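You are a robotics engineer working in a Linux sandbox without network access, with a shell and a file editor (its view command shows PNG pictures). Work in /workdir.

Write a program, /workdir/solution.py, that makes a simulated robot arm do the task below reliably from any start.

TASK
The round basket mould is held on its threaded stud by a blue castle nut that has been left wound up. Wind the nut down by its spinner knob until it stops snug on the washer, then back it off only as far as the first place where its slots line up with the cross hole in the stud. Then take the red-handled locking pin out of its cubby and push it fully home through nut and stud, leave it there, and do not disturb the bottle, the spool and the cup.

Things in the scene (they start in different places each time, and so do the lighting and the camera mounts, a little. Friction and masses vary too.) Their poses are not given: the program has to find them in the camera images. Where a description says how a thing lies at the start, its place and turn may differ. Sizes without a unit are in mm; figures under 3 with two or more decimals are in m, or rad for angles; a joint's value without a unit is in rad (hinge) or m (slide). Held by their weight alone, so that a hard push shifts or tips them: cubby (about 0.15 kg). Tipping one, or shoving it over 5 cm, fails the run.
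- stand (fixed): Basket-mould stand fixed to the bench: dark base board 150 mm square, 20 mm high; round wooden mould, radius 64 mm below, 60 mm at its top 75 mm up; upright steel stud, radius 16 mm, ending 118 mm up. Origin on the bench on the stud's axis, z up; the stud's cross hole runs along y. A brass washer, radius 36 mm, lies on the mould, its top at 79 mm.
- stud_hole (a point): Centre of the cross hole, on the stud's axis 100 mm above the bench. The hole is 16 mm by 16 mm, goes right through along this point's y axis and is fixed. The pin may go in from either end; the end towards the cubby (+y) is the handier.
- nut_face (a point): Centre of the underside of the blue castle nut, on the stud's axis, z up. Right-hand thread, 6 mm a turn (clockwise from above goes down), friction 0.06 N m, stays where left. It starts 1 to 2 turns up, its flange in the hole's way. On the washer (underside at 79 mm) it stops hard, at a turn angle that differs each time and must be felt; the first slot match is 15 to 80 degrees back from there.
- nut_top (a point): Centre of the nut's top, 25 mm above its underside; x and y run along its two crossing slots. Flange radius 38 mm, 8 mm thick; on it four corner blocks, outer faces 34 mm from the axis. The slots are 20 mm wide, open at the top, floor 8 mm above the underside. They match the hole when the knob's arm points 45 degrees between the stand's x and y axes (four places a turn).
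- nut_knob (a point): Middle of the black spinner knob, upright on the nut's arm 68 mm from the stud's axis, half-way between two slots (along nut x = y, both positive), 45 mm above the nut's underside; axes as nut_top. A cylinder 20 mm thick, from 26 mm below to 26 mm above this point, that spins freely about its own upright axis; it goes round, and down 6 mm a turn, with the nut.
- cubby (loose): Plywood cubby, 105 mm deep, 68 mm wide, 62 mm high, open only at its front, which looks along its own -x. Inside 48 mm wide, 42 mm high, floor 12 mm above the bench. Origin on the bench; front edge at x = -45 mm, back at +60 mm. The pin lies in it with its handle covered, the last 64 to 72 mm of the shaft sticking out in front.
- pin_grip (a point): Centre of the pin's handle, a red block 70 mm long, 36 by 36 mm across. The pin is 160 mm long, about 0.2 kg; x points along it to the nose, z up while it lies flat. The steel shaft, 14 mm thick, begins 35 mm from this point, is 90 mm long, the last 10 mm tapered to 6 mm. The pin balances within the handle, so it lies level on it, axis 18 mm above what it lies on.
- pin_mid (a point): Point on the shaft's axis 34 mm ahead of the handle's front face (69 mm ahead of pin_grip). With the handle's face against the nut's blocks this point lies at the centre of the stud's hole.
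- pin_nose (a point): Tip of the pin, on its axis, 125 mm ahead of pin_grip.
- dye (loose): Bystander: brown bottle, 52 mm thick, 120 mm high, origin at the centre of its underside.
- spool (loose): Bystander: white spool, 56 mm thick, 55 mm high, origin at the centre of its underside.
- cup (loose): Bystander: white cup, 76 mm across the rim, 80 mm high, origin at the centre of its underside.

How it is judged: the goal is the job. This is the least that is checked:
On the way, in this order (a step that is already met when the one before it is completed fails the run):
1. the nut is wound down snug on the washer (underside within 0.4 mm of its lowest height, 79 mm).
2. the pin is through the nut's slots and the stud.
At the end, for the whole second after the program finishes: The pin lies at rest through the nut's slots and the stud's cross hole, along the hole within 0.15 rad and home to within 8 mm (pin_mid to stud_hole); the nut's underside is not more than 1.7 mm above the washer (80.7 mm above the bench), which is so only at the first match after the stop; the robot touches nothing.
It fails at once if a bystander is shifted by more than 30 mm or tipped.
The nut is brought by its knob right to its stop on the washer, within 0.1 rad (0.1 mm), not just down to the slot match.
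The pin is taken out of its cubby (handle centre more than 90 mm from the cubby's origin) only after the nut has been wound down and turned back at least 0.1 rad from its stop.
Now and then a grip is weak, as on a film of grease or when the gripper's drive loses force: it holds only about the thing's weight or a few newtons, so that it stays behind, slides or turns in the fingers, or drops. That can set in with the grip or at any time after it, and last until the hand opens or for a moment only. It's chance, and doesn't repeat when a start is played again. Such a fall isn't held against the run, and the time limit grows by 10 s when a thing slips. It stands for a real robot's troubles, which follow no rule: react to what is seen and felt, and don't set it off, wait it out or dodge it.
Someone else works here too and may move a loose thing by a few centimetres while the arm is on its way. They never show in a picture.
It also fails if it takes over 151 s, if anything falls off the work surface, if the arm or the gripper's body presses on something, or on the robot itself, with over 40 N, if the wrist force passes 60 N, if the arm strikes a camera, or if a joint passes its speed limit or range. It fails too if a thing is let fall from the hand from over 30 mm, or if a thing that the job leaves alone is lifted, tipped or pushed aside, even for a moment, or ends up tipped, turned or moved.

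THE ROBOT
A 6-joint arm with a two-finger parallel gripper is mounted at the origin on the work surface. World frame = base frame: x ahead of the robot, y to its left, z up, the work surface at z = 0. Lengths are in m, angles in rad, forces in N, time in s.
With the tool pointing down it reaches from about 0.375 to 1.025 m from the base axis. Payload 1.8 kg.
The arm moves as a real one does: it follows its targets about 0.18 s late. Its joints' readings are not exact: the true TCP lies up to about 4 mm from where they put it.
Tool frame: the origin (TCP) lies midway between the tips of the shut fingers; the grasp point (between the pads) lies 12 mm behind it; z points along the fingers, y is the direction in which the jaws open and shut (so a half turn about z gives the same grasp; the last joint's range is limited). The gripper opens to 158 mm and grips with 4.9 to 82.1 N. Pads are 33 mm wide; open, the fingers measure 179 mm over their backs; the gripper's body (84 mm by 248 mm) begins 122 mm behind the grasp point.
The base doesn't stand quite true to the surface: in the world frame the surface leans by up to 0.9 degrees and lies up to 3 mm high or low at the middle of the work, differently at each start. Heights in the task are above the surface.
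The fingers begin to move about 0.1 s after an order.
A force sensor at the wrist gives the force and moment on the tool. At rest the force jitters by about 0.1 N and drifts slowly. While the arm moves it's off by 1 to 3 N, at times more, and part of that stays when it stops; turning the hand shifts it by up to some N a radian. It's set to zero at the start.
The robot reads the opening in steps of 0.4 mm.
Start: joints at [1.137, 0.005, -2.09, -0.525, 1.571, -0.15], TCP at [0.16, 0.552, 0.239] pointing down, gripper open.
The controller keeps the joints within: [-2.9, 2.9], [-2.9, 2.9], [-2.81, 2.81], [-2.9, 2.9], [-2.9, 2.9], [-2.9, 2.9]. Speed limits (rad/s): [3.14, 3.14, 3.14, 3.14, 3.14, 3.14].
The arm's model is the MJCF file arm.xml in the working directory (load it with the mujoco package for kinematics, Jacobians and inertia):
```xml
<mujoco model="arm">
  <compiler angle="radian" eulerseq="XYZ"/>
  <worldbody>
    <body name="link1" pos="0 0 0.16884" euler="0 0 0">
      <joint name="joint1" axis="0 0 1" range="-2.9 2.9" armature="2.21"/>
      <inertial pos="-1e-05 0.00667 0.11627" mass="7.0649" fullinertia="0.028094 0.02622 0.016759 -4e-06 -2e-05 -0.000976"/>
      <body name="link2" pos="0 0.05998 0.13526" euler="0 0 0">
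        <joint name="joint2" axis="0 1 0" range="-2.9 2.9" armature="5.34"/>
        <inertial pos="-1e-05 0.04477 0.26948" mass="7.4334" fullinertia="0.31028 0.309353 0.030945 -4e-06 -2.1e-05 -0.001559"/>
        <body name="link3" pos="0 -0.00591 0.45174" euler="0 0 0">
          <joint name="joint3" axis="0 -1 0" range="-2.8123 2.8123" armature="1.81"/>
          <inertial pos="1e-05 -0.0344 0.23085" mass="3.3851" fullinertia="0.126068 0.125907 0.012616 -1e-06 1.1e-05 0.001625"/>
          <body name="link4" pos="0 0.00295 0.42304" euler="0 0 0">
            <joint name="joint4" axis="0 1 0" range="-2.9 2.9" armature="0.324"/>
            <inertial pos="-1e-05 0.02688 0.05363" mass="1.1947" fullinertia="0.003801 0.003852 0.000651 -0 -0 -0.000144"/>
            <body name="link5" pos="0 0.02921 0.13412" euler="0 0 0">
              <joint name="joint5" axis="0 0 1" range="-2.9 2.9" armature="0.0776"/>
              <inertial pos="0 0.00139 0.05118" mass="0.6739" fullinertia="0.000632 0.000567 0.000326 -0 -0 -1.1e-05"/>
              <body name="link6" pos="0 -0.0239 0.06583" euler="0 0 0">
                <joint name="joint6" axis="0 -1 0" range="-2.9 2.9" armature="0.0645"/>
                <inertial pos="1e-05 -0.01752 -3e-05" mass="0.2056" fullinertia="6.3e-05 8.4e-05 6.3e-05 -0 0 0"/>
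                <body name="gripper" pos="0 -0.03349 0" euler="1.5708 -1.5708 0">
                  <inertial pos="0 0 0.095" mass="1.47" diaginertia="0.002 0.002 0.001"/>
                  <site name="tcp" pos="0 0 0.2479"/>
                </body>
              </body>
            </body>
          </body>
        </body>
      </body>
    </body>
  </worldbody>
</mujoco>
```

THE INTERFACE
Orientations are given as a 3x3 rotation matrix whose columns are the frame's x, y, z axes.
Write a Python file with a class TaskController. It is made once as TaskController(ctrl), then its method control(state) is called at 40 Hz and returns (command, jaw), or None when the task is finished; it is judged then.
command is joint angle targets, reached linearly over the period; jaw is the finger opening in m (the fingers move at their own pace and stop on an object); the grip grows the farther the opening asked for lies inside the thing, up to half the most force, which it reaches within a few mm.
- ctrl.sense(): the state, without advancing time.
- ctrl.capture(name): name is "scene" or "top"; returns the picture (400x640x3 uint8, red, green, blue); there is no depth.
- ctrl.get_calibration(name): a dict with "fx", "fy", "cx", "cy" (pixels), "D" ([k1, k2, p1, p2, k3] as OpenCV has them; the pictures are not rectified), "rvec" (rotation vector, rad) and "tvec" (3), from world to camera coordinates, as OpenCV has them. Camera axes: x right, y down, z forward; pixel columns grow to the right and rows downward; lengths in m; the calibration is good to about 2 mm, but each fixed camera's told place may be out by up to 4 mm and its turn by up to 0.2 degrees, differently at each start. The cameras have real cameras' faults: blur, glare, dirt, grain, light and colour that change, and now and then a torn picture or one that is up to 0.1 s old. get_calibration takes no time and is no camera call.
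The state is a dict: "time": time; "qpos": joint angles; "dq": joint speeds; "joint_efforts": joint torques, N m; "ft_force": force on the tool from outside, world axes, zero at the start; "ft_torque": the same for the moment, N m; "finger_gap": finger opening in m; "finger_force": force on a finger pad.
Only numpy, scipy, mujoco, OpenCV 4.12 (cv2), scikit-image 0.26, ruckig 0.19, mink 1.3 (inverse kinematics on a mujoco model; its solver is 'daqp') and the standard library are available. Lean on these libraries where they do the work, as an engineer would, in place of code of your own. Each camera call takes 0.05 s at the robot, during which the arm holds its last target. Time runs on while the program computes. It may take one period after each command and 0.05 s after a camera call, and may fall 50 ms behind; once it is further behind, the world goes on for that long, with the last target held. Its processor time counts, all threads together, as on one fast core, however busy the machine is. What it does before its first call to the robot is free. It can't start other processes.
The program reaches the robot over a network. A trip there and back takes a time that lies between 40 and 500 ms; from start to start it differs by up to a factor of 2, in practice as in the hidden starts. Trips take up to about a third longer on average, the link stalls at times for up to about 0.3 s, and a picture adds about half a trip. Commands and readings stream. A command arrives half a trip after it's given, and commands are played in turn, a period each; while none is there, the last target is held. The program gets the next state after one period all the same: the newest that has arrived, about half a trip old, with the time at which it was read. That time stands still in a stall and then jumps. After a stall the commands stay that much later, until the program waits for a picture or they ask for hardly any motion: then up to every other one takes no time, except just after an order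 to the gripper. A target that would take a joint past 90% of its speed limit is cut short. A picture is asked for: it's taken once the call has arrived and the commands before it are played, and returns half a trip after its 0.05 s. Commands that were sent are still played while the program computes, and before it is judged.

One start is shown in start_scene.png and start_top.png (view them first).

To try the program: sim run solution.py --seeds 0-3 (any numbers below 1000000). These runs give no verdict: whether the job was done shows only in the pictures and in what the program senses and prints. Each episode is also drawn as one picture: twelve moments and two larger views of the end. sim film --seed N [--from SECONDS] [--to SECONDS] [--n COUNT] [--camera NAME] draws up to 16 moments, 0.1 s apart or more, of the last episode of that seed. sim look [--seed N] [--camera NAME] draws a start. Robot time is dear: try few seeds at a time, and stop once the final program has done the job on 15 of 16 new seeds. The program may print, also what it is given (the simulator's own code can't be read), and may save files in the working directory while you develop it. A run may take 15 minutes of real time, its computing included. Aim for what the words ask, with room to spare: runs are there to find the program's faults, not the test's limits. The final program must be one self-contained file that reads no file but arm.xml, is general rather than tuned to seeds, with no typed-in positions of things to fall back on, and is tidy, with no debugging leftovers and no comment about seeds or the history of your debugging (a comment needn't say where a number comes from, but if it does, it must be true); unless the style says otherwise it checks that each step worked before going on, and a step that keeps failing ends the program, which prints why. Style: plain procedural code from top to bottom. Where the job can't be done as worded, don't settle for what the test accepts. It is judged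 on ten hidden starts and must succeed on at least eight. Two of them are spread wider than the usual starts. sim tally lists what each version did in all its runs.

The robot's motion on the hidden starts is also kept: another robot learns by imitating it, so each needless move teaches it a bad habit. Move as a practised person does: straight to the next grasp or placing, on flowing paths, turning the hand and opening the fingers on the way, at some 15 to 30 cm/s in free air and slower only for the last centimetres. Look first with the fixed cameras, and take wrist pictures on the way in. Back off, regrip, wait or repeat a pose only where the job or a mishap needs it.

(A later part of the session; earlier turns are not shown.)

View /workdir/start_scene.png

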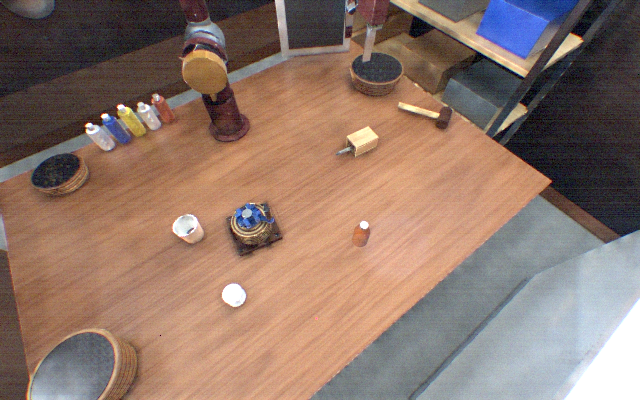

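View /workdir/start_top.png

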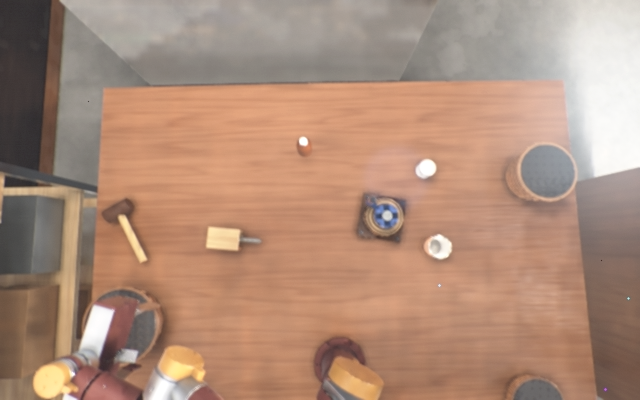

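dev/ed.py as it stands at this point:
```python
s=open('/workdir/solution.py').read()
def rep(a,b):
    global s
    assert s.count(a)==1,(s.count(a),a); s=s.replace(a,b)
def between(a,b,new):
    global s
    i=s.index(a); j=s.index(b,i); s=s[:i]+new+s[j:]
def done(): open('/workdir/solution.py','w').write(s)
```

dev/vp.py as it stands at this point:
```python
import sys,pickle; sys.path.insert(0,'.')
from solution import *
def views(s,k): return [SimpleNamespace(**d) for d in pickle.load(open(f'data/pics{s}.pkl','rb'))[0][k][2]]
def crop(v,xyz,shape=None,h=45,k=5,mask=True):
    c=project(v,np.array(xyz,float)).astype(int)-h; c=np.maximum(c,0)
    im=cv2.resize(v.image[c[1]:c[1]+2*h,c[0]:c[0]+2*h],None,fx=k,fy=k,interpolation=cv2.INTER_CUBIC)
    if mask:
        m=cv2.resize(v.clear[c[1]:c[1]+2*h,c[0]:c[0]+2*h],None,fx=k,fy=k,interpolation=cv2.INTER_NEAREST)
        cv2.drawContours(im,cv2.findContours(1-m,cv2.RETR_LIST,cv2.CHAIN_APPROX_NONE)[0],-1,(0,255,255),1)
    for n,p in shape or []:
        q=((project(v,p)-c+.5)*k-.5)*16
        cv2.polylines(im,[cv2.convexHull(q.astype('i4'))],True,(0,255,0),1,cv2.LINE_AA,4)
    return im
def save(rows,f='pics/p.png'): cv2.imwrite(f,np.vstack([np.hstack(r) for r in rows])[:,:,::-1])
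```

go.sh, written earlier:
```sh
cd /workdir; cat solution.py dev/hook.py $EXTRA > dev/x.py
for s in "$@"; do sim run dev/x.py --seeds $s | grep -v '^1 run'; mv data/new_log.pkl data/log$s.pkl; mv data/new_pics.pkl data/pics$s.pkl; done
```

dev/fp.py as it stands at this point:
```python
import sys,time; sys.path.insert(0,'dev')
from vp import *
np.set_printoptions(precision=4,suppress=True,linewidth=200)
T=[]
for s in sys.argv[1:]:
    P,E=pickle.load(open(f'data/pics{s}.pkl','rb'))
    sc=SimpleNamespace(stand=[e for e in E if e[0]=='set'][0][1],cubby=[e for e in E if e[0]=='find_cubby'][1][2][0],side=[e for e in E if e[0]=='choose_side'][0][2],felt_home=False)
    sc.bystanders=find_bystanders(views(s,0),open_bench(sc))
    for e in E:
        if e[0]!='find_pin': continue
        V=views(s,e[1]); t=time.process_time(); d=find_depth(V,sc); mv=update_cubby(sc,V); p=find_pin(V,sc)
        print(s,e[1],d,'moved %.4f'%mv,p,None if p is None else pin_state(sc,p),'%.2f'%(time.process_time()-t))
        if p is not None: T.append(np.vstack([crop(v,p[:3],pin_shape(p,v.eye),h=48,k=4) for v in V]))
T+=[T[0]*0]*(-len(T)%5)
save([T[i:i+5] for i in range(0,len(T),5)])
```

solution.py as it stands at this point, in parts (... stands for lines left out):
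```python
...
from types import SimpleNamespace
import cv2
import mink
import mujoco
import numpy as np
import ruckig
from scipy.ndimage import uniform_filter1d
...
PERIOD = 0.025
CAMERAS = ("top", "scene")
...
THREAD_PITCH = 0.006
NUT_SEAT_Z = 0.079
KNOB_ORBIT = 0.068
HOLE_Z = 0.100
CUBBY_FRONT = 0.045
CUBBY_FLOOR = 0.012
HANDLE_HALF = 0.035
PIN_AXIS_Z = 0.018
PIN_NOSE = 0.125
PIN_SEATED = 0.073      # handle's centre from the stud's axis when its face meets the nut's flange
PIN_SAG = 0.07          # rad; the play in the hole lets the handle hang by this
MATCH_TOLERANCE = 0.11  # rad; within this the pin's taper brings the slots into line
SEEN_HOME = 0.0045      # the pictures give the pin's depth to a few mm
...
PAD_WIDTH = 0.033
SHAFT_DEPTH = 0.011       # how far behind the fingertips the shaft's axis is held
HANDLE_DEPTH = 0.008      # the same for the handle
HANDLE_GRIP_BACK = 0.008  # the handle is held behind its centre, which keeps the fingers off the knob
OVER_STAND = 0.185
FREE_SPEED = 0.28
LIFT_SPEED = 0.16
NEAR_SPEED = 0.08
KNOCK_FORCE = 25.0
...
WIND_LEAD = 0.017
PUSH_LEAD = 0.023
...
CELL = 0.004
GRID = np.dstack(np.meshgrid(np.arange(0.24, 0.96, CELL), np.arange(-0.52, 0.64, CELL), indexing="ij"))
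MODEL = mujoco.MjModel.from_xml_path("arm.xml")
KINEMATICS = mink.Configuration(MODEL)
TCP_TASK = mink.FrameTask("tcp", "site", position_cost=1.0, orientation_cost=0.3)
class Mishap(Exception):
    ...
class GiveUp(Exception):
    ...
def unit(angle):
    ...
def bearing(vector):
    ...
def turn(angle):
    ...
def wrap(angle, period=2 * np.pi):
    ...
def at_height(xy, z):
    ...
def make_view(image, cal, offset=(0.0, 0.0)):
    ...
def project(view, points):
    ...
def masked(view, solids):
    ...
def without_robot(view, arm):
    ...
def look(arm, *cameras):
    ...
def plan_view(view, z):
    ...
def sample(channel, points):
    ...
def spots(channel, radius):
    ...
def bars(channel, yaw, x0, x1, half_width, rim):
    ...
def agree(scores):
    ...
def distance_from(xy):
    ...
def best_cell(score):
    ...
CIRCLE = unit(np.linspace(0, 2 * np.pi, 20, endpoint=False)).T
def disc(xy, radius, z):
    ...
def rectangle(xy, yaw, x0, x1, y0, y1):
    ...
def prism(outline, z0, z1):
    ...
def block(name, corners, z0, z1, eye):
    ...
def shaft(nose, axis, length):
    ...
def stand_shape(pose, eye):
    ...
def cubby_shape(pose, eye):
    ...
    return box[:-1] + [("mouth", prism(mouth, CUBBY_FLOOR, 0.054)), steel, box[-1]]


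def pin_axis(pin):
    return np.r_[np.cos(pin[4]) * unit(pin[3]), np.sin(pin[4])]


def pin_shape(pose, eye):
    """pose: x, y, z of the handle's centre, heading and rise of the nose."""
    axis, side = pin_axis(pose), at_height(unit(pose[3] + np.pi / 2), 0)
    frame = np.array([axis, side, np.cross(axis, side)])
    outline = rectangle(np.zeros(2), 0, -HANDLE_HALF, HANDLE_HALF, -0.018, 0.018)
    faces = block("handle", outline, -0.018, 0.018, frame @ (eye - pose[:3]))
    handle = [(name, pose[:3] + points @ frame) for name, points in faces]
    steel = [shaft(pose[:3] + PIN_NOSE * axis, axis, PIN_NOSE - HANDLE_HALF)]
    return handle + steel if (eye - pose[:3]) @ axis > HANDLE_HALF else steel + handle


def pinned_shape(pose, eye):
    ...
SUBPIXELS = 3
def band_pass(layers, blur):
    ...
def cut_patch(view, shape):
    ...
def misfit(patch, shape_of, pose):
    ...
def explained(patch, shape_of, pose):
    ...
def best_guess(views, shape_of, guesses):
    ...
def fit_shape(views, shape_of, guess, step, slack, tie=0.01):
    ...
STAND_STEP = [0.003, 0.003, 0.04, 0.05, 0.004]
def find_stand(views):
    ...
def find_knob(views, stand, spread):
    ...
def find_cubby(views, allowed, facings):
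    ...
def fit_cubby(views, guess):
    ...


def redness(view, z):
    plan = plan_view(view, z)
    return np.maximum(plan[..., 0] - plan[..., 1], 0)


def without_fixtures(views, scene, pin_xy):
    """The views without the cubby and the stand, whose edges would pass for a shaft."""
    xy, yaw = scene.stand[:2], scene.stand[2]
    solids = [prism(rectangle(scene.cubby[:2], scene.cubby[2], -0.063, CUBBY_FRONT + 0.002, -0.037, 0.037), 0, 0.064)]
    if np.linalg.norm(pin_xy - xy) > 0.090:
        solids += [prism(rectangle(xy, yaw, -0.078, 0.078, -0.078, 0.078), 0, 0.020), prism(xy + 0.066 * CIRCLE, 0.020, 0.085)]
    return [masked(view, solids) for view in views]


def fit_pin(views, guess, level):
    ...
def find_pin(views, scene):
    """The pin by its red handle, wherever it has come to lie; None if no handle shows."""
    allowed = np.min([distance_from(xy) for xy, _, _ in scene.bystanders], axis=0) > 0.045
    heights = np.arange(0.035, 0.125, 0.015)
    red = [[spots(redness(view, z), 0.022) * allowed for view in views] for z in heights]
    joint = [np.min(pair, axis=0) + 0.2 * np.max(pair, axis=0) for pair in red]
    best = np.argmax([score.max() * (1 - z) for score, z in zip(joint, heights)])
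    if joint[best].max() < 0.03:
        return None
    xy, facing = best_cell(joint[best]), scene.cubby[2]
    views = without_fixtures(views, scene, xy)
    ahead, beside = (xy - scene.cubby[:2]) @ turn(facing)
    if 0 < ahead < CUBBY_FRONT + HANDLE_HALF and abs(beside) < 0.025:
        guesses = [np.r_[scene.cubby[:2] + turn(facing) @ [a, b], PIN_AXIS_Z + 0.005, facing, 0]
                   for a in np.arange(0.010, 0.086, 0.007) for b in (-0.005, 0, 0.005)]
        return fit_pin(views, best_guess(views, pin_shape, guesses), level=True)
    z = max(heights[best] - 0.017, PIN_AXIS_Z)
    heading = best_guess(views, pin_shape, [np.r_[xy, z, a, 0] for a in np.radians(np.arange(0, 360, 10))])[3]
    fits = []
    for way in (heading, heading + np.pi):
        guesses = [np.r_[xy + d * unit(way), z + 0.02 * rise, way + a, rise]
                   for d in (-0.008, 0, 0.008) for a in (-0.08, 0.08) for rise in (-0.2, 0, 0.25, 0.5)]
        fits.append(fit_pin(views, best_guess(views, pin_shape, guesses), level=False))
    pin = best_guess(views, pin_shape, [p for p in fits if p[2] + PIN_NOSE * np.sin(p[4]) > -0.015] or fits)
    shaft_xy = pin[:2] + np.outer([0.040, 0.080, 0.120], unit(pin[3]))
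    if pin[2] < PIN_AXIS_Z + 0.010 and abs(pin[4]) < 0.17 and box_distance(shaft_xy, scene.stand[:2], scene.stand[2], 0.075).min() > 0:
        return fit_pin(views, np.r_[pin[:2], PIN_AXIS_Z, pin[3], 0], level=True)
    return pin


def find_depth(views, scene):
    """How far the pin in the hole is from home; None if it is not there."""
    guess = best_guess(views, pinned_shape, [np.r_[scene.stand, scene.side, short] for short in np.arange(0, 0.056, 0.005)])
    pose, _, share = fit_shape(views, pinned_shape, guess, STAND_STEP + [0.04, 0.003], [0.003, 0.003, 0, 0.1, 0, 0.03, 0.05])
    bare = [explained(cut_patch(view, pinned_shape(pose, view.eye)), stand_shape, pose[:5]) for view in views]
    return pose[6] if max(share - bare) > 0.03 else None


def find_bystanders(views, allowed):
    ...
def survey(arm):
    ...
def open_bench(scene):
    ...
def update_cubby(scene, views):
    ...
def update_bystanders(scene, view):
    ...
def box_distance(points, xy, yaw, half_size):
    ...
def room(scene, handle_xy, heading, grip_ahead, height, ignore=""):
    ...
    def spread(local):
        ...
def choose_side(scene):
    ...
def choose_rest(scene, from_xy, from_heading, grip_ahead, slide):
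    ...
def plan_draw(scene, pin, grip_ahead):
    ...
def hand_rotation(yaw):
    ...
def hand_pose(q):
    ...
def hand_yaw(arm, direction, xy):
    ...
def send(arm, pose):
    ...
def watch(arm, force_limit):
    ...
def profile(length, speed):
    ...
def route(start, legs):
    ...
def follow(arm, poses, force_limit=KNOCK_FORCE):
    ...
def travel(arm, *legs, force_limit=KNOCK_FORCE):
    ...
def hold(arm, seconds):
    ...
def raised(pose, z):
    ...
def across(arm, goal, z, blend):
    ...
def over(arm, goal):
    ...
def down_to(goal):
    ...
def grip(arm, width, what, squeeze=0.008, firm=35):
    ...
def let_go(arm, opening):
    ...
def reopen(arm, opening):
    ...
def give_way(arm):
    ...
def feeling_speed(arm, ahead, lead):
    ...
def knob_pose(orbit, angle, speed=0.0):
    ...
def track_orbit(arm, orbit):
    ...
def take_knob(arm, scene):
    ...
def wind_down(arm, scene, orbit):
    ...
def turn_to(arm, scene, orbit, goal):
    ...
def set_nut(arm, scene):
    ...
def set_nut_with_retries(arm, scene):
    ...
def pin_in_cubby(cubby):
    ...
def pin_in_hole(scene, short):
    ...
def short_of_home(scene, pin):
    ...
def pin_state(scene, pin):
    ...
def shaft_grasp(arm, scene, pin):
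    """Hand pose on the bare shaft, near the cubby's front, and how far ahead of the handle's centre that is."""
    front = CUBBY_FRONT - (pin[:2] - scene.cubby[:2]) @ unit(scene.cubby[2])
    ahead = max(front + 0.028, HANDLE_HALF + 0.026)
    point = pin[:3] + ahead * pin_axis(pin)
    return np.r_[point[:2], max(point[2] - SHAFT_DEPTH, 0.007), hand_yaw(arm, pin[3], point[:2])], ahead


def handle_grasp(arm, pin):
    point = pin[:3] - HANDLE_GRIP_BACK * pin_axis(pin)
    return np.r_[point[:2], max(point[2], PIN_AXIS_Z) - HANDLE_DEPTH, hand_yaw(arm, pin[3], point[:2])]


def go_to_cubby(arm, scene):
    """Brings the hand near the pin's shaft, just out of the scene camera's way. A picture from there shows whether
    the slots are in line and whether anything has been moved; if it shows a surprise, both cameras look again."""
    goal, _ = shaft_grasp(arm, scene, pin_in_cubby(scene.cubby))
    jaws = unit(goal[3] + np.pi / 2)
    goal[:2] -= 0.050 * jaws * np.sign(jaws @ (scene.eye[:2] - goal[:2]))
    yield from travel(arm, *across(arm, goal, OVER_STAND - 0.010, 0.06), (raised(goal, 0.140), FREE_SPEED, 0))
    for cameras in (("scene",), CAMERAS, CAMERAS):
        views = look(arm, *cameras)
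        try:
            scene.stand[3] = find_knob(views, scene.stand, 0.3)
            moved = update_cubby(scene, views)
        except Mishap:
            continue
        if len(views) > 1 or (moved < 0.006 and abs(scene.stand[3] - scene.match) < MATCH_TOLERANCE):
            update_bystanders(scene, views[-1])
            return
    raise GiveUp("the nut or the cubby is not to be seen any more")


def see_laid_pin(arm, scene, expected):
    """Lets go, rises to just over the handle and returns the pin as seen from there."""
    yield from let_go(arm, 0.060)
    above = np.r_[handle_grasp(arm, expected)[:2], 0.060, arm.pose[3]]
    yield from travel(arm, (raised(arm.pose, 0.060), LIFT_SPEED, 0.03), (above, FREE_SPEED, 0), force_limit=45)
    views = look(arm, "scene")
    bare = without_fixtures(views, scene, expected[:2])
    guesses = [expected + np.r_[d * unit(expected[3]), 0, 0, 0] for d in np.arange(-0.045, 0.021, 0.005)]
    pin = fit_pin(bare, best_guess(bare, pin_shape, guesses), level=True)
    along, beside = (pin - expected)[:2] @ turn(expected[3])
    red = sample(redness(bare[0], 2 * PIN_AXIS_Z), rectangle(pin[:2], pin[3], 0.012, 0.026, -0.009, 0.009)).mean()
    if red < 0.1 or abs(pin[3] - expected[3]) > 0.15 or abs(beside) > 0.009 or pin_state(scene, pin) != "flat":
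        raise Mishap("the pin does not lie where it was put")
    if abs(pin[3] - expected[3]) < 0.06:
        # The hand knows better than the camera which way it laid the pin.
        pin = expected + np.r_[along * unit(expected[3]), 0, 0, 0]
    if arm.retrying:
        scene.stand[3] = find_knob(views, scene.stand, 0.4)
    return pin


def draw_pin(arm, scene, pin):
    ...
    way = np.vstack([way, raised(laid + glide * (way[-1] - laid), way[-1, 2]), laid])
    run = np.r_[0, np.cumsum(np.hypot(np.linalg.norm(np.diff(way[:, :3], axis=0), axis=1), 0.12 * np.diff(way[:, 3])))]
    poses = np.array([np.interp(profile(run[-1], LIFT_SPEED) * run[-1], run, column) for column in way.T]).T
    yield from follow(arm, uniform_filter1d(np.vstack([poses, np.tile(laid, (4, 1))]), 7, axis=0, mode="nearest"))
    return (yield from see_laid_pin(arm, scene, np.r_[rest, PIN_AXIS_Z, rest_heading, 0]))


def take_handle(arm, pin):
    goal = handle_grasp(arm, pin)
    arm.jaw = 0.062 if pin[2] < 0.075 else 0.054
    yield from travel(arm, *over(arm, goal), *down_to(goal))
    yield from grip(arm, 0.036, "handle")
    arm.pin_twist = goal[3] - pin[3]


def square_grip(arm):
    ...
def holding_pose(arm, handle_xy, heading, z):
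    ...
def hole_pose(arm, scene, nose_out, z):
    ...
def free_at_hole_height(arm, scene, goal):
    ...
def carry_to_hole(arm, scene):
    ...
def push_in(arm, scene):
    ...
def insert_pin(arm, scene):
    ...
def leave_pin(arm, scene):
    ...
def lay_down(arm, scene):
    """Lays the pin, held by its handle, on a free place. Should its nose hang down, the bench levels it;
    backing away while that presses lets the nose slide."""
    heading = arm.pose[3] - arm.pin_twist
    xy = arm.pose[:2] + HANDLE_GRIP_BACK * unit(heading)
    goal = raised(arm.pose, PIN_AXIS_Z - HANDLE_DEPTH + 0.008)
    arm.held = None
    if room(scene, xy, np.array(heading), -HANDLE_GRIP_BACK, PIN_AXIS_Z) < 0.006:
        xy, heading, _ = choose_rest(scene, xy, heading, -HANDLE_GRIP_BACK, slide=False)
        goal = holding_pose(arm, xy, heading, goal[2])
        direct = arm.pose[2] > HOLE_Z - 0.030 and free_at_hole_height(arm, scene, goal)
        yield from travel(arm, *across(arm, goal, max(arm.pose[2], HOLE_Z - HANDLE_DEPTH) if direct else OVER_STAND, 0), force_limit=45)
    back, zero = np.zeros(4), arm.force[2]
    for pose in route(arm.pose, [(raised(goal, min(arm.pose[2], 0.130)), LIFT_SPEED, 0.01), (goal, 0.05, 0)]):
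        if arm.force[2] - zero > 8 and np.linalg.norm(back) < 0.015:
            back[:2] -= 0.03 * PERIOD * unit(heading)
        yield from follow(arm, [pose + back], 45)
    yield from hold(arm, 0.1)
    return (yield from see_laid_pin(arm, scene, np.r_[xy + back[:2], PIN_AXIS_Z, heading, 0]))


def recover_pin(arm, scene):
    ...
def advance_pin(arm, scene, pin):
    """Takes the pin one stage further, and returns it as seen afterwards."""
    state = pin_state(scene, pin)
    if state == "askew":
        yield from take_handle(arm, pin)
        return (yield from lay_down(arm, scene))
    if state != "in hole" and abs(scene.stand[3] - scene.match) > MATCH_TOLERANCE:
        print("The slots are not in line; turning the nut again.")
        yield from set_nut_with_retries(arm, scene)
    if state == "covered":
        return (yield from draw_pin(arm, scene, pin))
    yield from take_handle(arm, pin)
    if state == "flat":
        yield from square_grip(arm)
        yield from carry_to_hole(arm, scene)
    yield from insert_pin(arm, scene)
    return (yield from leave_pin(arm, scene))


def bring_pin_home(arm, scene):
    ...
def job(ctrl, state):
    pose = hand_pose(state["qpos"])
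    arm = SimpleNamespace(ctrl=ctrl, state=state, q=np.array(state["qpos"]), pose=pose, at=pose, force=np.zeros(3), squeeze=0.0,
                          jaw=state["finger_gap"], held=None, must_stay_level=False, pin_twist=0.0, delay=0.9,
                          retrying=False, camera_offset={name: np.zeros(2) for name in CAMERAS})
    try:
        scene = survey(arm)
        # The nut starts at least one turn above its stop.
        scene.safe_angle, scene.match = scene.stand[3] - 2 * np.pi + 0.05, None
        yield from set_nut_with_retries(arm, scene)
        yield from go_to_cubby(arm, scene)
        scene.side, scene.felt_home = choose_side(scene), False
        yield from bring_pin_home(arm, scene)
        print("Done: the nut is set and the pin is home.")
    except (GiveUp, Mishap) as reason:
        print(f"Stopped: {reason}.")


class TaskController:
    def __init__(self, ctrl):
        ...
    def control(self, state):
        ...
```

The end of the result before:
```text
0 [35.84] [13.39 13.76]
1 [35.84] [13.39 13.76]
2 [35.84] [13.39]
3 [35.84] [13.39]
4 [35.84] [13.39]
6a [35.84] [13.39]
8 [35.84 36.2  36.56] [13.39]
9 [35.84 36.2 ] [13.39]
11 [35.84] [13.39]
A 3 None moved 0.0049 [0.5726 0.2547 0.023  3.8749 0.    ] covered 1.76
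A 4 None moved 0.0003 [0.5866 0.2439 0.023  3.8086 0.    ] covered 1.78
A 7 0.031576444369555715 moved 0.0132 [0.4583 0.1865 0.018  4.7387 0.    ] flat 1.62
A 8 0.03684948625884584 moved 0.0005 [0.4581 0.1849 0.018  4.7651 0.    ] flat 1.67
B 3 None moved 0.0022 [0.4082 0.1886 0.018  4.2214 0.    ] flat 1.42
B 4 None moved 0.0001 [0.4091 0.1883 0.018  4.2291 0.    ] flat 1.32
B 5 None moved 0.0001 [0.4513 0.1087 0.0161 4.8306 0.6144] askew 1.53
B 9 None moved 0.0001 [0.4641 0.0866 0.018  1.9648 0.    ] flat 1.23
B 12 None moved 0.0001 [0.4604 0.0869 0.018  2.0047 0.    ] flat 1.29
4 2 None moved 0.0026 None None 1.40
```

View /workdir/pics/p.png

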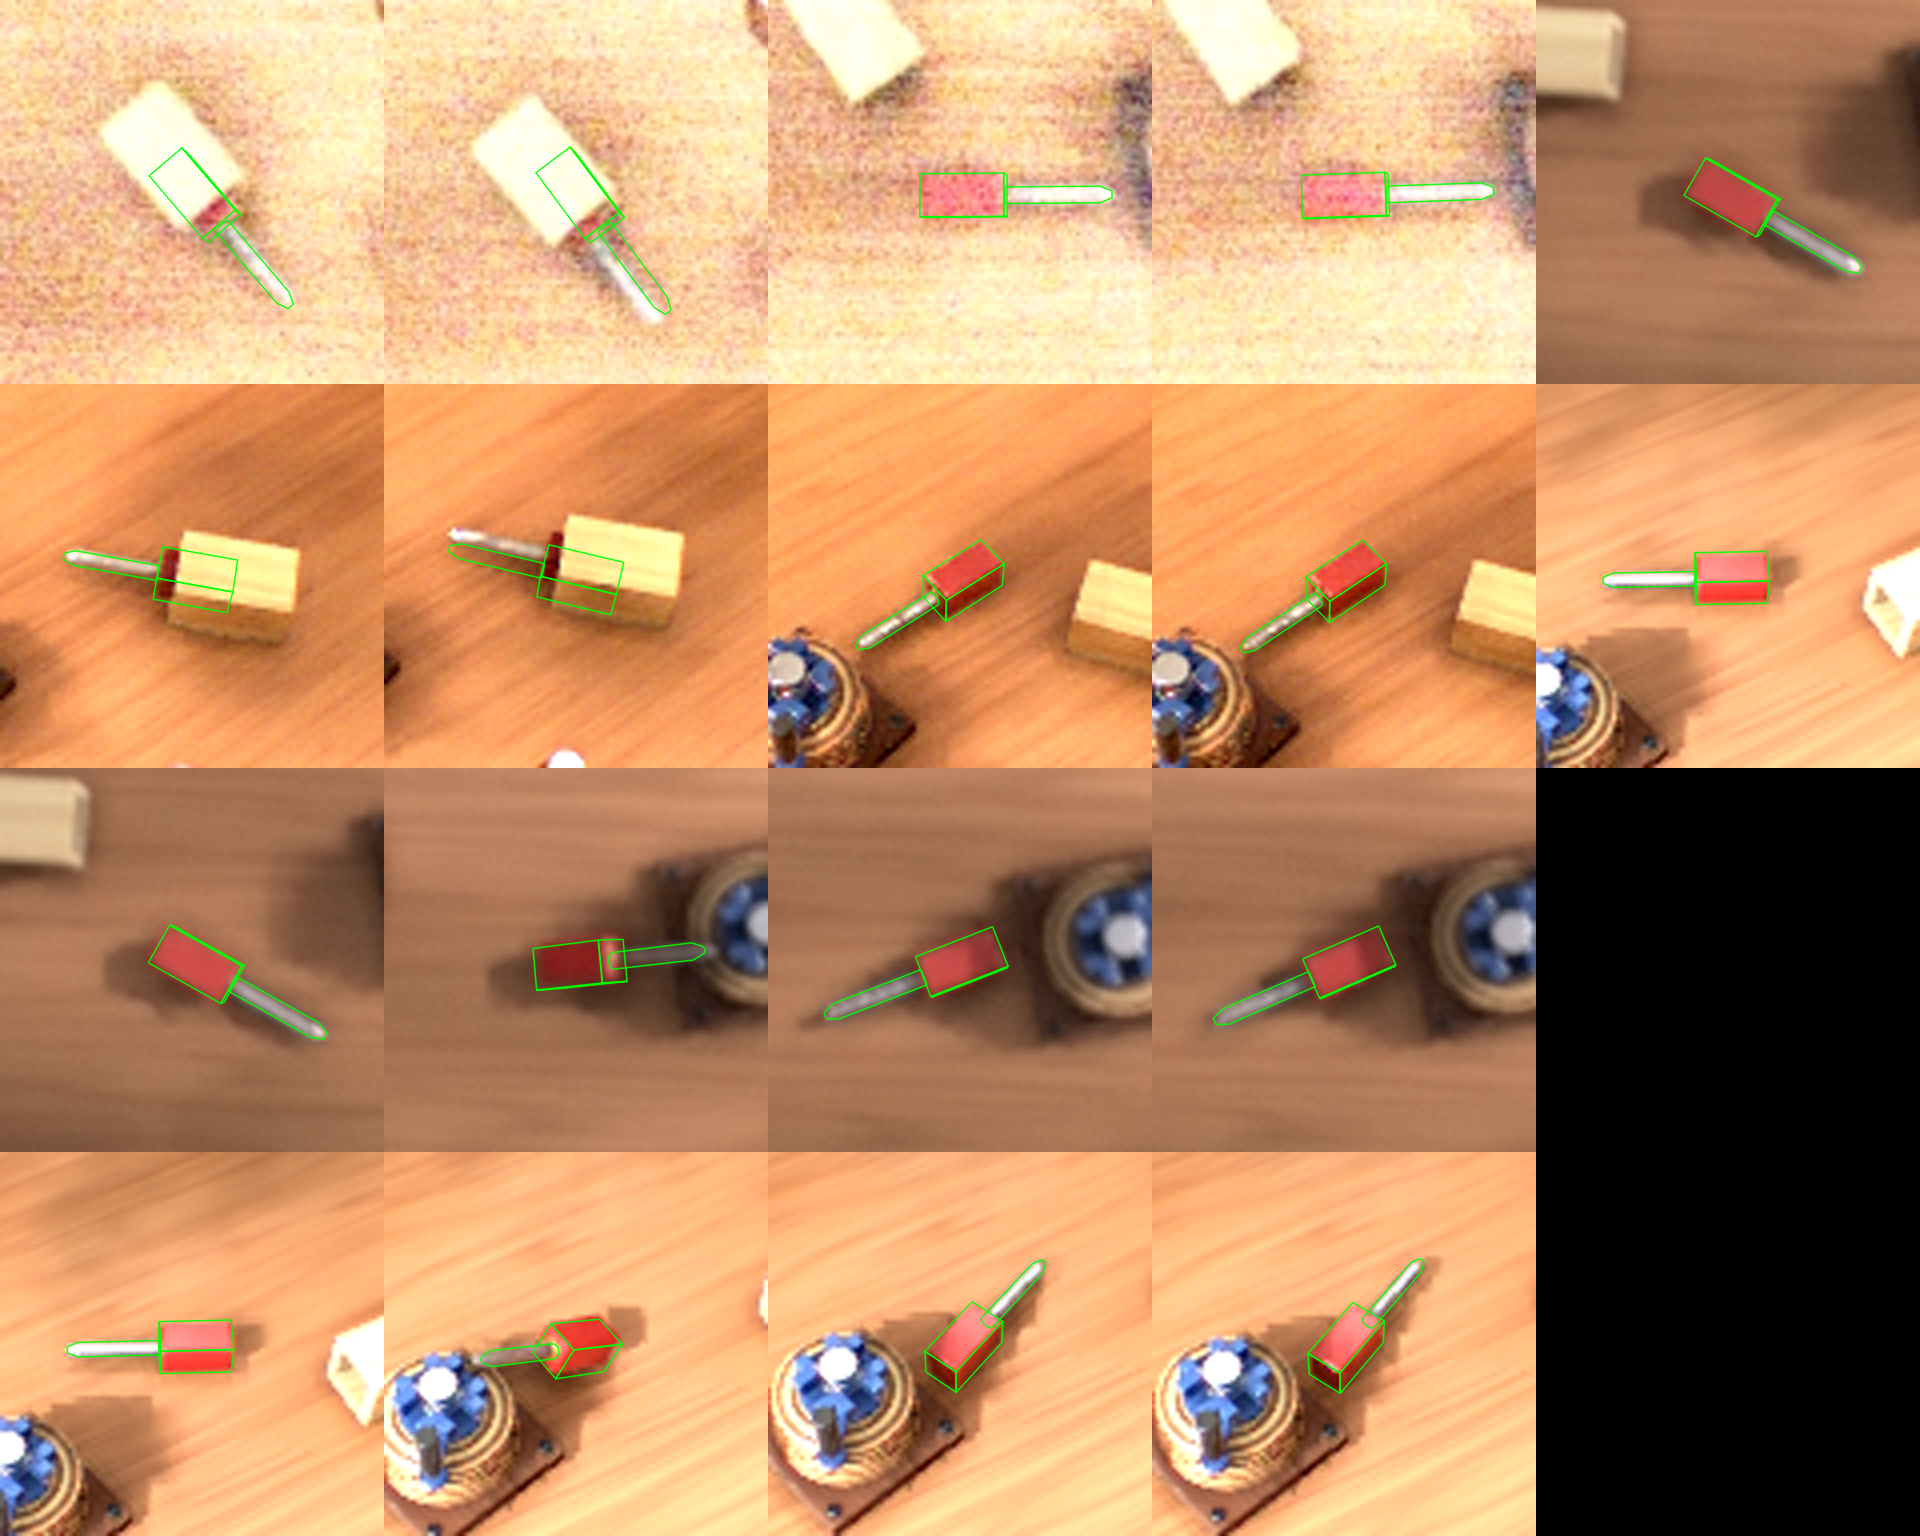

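```bash
cd /workdir; python - <<'E'
import sys; sys.path.insert(0,'dev')
from ed import *
between("        guesses = [np.r_[scene.cubby[:2] + turn(facing) @ [a, b]","    z = max(heights[best]",'''        rows = [[np.r_[scene.cubby[:2] + turn(facing) @ [a, b], PIN_AXIS_Z + 0.005, facing + 8 * b, 0]
                 for a in np.arange(0.010, 0.086, 0.007)] for b in (-0.005, 0, 0.005)]
        return best_guess(views, pin_shape, [fit_pin(views, best_guess(views, pin_shape, row), level=True) for row in rows])
''')
rep('''        return fit_pin(views, np.r_[pin[:2], PIN_AXIS_Z, pin[3], 0], level=True)
    return pin
''','''        return fit_pin(views, np.r_[pin[:2], PIN_AXIS_Z, pin[3], 0], level=True)
    pin[2] = max(pin[2], resting_height(pin))
    return pin
''')
rep('''def pin_shape(''','''def resting_height(pin):
    """Height of the handle's centre when the handle, at the pin's rise, touches the bench."""
    return PIN_AXIS_Z * np.cos(pin[4]) + HANDLE_HALF * abs(np.sin(pin[4]))


def pin_shape(''')
rep('''def without_fixtures(''','''def handle_shows(view, pin):
    """Whether the front of the handle's top is red; None if it is hidden."""
    z = pin[2] + PIN_AXIS_Z
    points = rectangle(pin[:2], pin[3], 0.010, 0.026, -0.008, 0.008)
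    u, v = project(view, at_height(points, z)).round().astype(int).T
    seen = view.clear[v, u] > 0
    return bool(sample(redness(view, z), points)[seen].mean() > 0.08) if seen.any() else None


def without_fixtures(''')
rep('''    return pose[6] if max(share - bare) > 0.03 else None''','''    red = [handle_shows(view, pin_in_hole(scene, pose[6])) for view in views]
    return pose[6] if max(share - bare) > 0.02 and False not in red else None''')
rep('''    red = sample(redness(bare[0], 2 * PIN_AXIS_Z), rectangle(pin[:2], pin[3], 0.012, 0.026, -0.009, 0.009)).mean()
    if red < 0.1 or abs(pin[3] - expected[3]) > 0.15 or abs(beside) > 0.009 or pin_state(scene, pin) != "flat":''','''    astray = abs(pin[3] - expected[3]) > 0.15 or abs(beside) > 0.009
    if astray or handle_shows(views[0], pin) is False or pin_state(scene, pin) != "flat":''')
between("def handle_grasp(","def go_to_cubby(",'''def handle_grasp(arm, scene, pin):
    """Hand pose on the handle; higher if a finger would come down on the stand."""
    point = pin[:3] - HANDLE_GRIP_BACK * pin_axis(pin)
    fingers = rectangle(point[:2], pin[3], -0.017, 0.017, -0.042, 0.042)
    z = point[2] - HANDLE_DEPTH
    if box_distance(fingers, scene.stand[:2], scene.stand[2], 0.075).min() < 0.003:
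        z = max(z, 0.026)
    if np.linalg.norm(fingers - scene.stand[:2], axis=1).min() < 0.062:
        z = max(z, 0.081)
    return np.r_[point[:2], z, hand_yaw(arm, pin[3], point[:2])]


''')
rep("handle_grasp(arm, expected)","handle_grasp(arm, scene, expected)")
rep('''def take_handle(arm, pin):
    goal = handle_grasp(arm, pin)''','''def take_handle(arm, scene, pin):
    goal = handle_grasp(arm, scene, pin)''')
rep("    arm.pin_twist = goal[3] - pin[3]\n","    arm.pin_twist, arm.pin_rest_z = goal[3] - pin[3], goal[2] - pin[2] + resting_height(pin)\n")
rep("goal = raised(arm.pose, PIN_AXIS_Z - HANDLE_DEPTH + 0.008)","goal = raised(arm.pose, max(arm.pin_rest_z, 0.002) + 0.007)")
rep("pin_twist=0.0, delay","pin_twist=0.0, pin_rest_z=0.0, delay")
import ed; ed.s=ed.s.replace("take_handle(arm, pin)","take_handle(arm, scene, pin)")
done()
E
python dev/fp.py A B 4
python - <<'E'
import sys; sys.path.insert(0,'dev')
from vp import *
for s in (0,1,2,3,4,'6a',11,'A','B'):
    P,E=pickle.load(open(f'data/pics{s}.pkl','rb'))
    sc=SimpleNamespace(stand=[e for e in E if e[0]=='set'][0][1],side=[e for e in E if e[0]=='choose_side'][0][2])
    o=[]
    for k in sorted({e[1] for e in E if e[0]=='fit_shape' and len(e[2][0])==7})[:3]:
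        d=find_depth(views(s,k),sc); o.append(None if d is None else round(d*1e3,1))
    e=[e for e in E if e[0]=='fit_pin' and len(P[e[1]][1])==1][0]; v=views(s,e[1])[0]; p=e[2][0]
    print(s,o,'laid red',sample(redness(v,.036),rectangle(p[:2],p[3],.01,.026,-.008,.008)).round(2))
E
f(){ (cat dev/fault.py; echo "FAULTS={k:ALL[k] for k in '$2'.split()}") > dev/f.py; EXTRA=dev/f.py bash dev/go.sh $1; }; f 9 "half droop deep"; f 8 "drop late"
```

```text
A 3 None moved 0.0049 [0.5729 0.2548 0.023  3.8724 0.    ] covered 1.74
A 4 None moved 0.0003 [0.5738 0.2557 0.023  3.8305 0.    ] covered 1.50
A 7 None moved 0.0132 [0.4583 0.1865 0.018  4.7387 0.    ] flat 1.88
A 8 None moved 0.0005 [0.4581 0.1849 0.018  4.7651 0.    ] flat 1.79
B 3 None moved 0.0022 [0.4082 0.1886 0.018  4.2214 0.    ] flat 1.32
B 4 None moved 0.0001 [0.4091 0.1883 0.018  4.2291 0.    ] flat 1.27
B 5 None moved 0.0001 [0.4513 0.1087 0.0349 4.8306 0.6144] askew 1.73
B 9 None moved 0.0001 [0.4641 0.0866 0.018  1.9648 0.    ] flat 1.49
B 12 None moved 0.0001 [0.4604 0.0869 0.018  2.0047 0.    ] flat 1.46
4 2 None moved 0.0026 None None 1.47
0 [np.float64(4.4), np.float64(3.0), np.float64(3.6)] laid red [0.47 0.52 0.52 0.52]
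1 [np.float64(-0.8)] laid red [0.38 0.51 0.33 0.27]
2 [np.float64(2.2)] laid red [0.59 0.55 0.56 0.61]
3 [np.float64(1.6)] laid red [0.6  0.64 0.65 0.58]
4 [np.float64(2.6)] laid red [0.   0.63 0.63 0.  ]
6a [np.float64(-0.3)] laid red [0.65 0.61 0.55 0.56]
11 [np.float64(1.5), np.float64(2.0), np.float64(1.8)] laid red [0.61 0.61 0.47 0.51]
A [np.float64(-0.5)] laid red [0.54 0.59 0.48 0.45]
B [None, None, None] laid red [0.24 0.31 0.24 0.31]
seed 9: ran (75.99 s, 2.0 s of it while the program computed)
  peaks (forces smoothed over 0.04 s; joint_speed as a share of its limit): {'wrist_N': 24.53, 'joint_speed': 0.45}
  printed:
          find_stand (array([ 0.5007, -0.0272,  0.19  ,  0.2753,  0.0855]), array([0.601 , 0.5405], dtype=float32)) cpu 0.40
          find_cubby (array([ 0.6036,  0.2663,  3.8828,  0.1117, -0.0035, -0.0021]), np.float32(0.66728127)) cpu 0.49
      0.0-  6.4 take_knob peak 5 
      6.4- 18.1 wind_down peak 26 -7.386507493330374
       turns 1.219 true z 86.3 seen z 85.5  centre err [-1.5 -0.6] backoff deg 29.1
     18.1- 19.7 turn_to peak 24 
      0.0- 19.9 set_nut peak 26 
       match -6.878588900621238 [ 0.4991 -0.0275  0.19   -6.8653  0.0795]
          find_knob -6.845190074298858 cpu 0.08
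          find_cubby (array([ 0.6018,  0.2658,  3.8762,  0.1108, -0.0036, -0.006 ]), np.float32(0.6624087)) cpu 0.10
     19.9- 22.2 go_to_cubby peak 5 
          choose_side 1.7607908967506931 cpu 0.00
          plan_draw (array([0.5303, 0.2044]), np.float64(3.8690239367096853), (array([0.4575, 0.1886]), np.float64(4.9023835503404865), np.float64(0.09639504816592279))) cpu 0.06
    26.2 INJECT half
    With the pin: the grip slipped; trying again.
          fit_shape (array([ 0.4993, -0.0277,  0.19  , -6.8421,  0.0795,  1.77  ,  0.0322]), array([0.5553, 0.4927], dtype=float32)) cpu 0.31
          find_knob -6.842513670777121 cpu 0.16
          find_cubby (array([ 0.5988,  0.2663,  3.8806,  0.1248, -0.0079, -0.0072]), np.float32(0.6491283)) cpu 0.29
          fit_pin [0.5746 0.2572 0.023  3.8736 0.    ] cpu 0.08
          fit_pin [0.5835 0.2517 0.023  3.839  0.    ] cpu 0.10
          fit_pin [0.5912 0.2486 0.023  3.8648 0.    ] cpu 0.10
          find_pin [0.5746 0.2572 0.023  3.8736 0.    ] cpu 0.46
     27.0- 31.1 recover_pin peak 5 [0.5746 0.2572 0.023  3.8736 0.    ]
          plan_draw (array([0.5226, 0.2102]), np.float64(3.8736279602067625), (array([0.4575, 0.1886]), np.float64(4.9023835503404865), np.float64(0.09259900302270468))) cpu 0.06
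          fit_pin [0.4577 0.1955 0.018  4.8612 0.    ] cpu 0.04
          find_knob -6.845174224170707 cpu 0.08
     31.1- 40.7 draw_pin peak 6 [0.4562 0.1952 0.018  4.9024 0.    ]
     40.7- 43.3 take_handle peak 3 
    43.8 INJECT droop
    With the pin: the grip went slack, so the pin may have turned in it; trying again.
          fit_pin [0.4581 0.1899 0.018  4.8344 0.    ] cpu 0.03
          find_knob -6.8449070106909105 cpu 0.06
     45.0- 48.5 lay_down peak 5 [0.4581 0.1899 0.018  4.8344 0.    ]
     44.4- 48.5 recover_pin peak 5 [0.4581 0.1899 0.018  4.8344 0.    ]
     48.5- 51.1 take_handle peak 3 
     56.6- 57.9 carry_to_hole peak 5 
    61.0 INJECT deep
    With the pin: the grip slipped; trying again.
          fit_shape (array([ 0.4994, -0.0275,  0.19  , -6.8438,  0.0795,  1.7684,  0.0179]), array([0.5398, 0.4692], dtype=float32)) cpu 0.20
     62.0- 65.3 recover_pin peak 5 [0.4819 0.0618 0.0949 4.9024 0.    ]
     65.3- 70.2 take_handle peak 4 
     70.2- 71.8 push_in peak 18 (np.float64(0.006540279119693543), np.True_)
       end tcp [0.4822 0.0581 0.0864 1.7629] F [-9.7  8.9 11.2]
          fit_shape (array([ 0.4991, -0.0276,  0.19  , -6.8479,  0.0795,  1.7441,  0.0029]), array([0.457], dtype=float32)) cpu 0.12
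     71.8- 73.6 leave_pin peak 21 [0.4847 0.0471 0.0949 4.9024 0.    ]
    Done: the nut is set and the pin is home.
    slack: [('draw_pin', 25.7)] [('recover_pin', 62.6)] 56
seed 9 drawn, picture: /workdir/pics/film_30_9.png
seed 8: ran (87.26 s, 3.25 s of it while the program computed)
  peaks (forces smoothed over 0.04 s; joint_speed as a share of its limit): {'wrist_N': 30.99, 'joint_speed': 0.62}
  printed:
          find_stand (array([ 0.4863, -0.0425,  0.2034,  0.119 ,  0.0846]), array([0.7629, 0.5548], dtype=float32)) cpu 0.34
          find_cubby (array([ 0.5292,  0.3352,  4.6775,  0.1156, -0.0043, -0.013 ]), np.float32(0.8113765)) cpu 0.26
      0.0-  7.0 take_knob peak 8 
      7.0- 21.1 wind_down peak 25 -7.864391394963816
       turns 1.271 true z 86.6 seen z 84.6  centre err [-2.5 -0.5] backoff deg 57.3
     21.1- 23.3 turn_to peak 32 
      0.0- 23.4 set_nut peak 32 
       match -6.865183489796961 [ 0.4838 -0.043   0.2034 -6.8546  0.08  ]
          find_knob -6.840022386150455 cpu 0.07
          find_cubby (array([ 0.5277,  0.3324,  4.6773,  0.1161, -0.0054, -0.0171]), np.float32(0.69207495)) cpu 0.13
     23.4- 25.9 go_to_cubby peak 4 
          choose_side 1.7741963075749696 cpu 0.00
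          plan_draw (array([0.5211, 0.2386]), np.float64(4.660189273711405), (array([0.4393, 0.1724]), np.float64(4.915788961164763), np.float64(0.0758854066157027))) cpu 0.06
          fit_pin [0.442  0.176  0.018  4.8974 0.    ] cpu 0.04
     25.9- 32.8 draw_pin peak 5 [0.4388 0.1753 0.018  4.9158 0.    ]
     32.8- 35.9 take_handle peak 2 
    36.5 INJECT drop
     35.9- 37.2 carry_to_hole peak 7 
    With the pin: the grip went slack, so the pin may have turned in it; trying again.
          fit_shape (array([ 0.4839, -0.0432,  0.2034, -6.8336,  0.08  ,  1.7795,  0.03  ]), array([0.7325, 0.5625], dtype=float32)) cpu 0.32
          find_knob -6.83593056697839 cpu 0.18
          find_cubby (array([ 0.5201,  0.2915,  4.5464,  0.1129, -0.0039,  0.0082]), np.float32(0.07393062)) cpu 0.26
          fit_pin [ 0.4589  0.2074  0.0251 -0.1489  0.4217] cpu 0.14
          fit_pin [0.4526 0.2105 0.0131 3.0803 0.2389] cpu 0.14
          find_pin [ 0.4589  0.2074  0.0307 -0.1489  0.4217] cpu 0.58
     37.4- 41.4 recover_pin peak 4 [ 0.4589  0.2074  0.0307 -0.1489  0.4217]
     41.4- 48.5 take_handle peak 6 
          fit_pin [ 0.4511  0.2063  0.018  -0.0889  0.    ] cpu 0.05
          find_knob -6.840978082484222 cpu 0.09
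     48.5- 49.8 lay_down peak 6 [ 0.4511  0.2063  0.018  -0.0889  0.    ]
     49.8- 53.0 take_handle peak 3 
     53.0- 55.0 carry_to_hole peak 6 
    56.2 INJECT late
    With the pin: the grip went slack, so the pin may have turned in it; trying again.
          fit_shape (array([ 0.4839, -0.0433,  0.2034, -6.8317,  0.08  ,  1.7646,  0.0312]), array([0.64 , 0.505], dtype=float32)) cpu 0.61
          find_knob -6.833486827935357 cpu 0.17
          find_cubby (array([ 0.528 ,  0.3811,  4.7588,  0.1144,  0.0039, -0.0071]), np.float32(0.18576282)) cpu 0.28
          fit_pin [0.4876 0.1192 0.0203 4.7419 0.5464] cpu 0.14
          fit_pin [ 0.488   0.119   0.0226  7.8838 -0.5406] cpu 0.14
          find_pin [0.4876 0.1192 0.0336 4.7419 0.5464] cpu 0.59
     57.0- 60.7 recover_pin peak 4 [0.4876 0.1192 0.0336 4.7419 0.5464]
     60.7- 67.6 take_handle peak 5 
          fit_pin [0.4407 0.1686 0.018  4.8024 0.    ] cpu 0.04
          find_knob -6.837134297507676 cpu 0.09
     67.6- 73.2 lay_down peak 6 [0.4407 0.1686 0.018  4.8024 0.    ]
     73.2- 76.2 take_handle peak 4 
     76.2- 77.5 carry_to_hole peak 7 
     77.5- 82.7 push_in peak 12 (np.float64(0.0048599011561795205), np.True_)
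       end tcp [ 0.4662  0.041   0.0916 -1.3663] F [-2.5 11.1  2.2]
          fit_shape (array([ 0.4843, -0.0435,  0.2034, -6.8687,  0.08  ,  1.7265, -0.0019]), array([0.5131], dtype=float32)) cpu 0.23
     82.7- 84.5 leave_pin peak 25 [0.4694 0.0266 0.0949 4.9158 0.    ]
    Done: the nut is set and the pin is home.
    slack: [('take_handle', 67.5)] [('take_handle', 76.2)] 2
seed 8 drawn, picture: /workdir/pics/film_31_8.png
```

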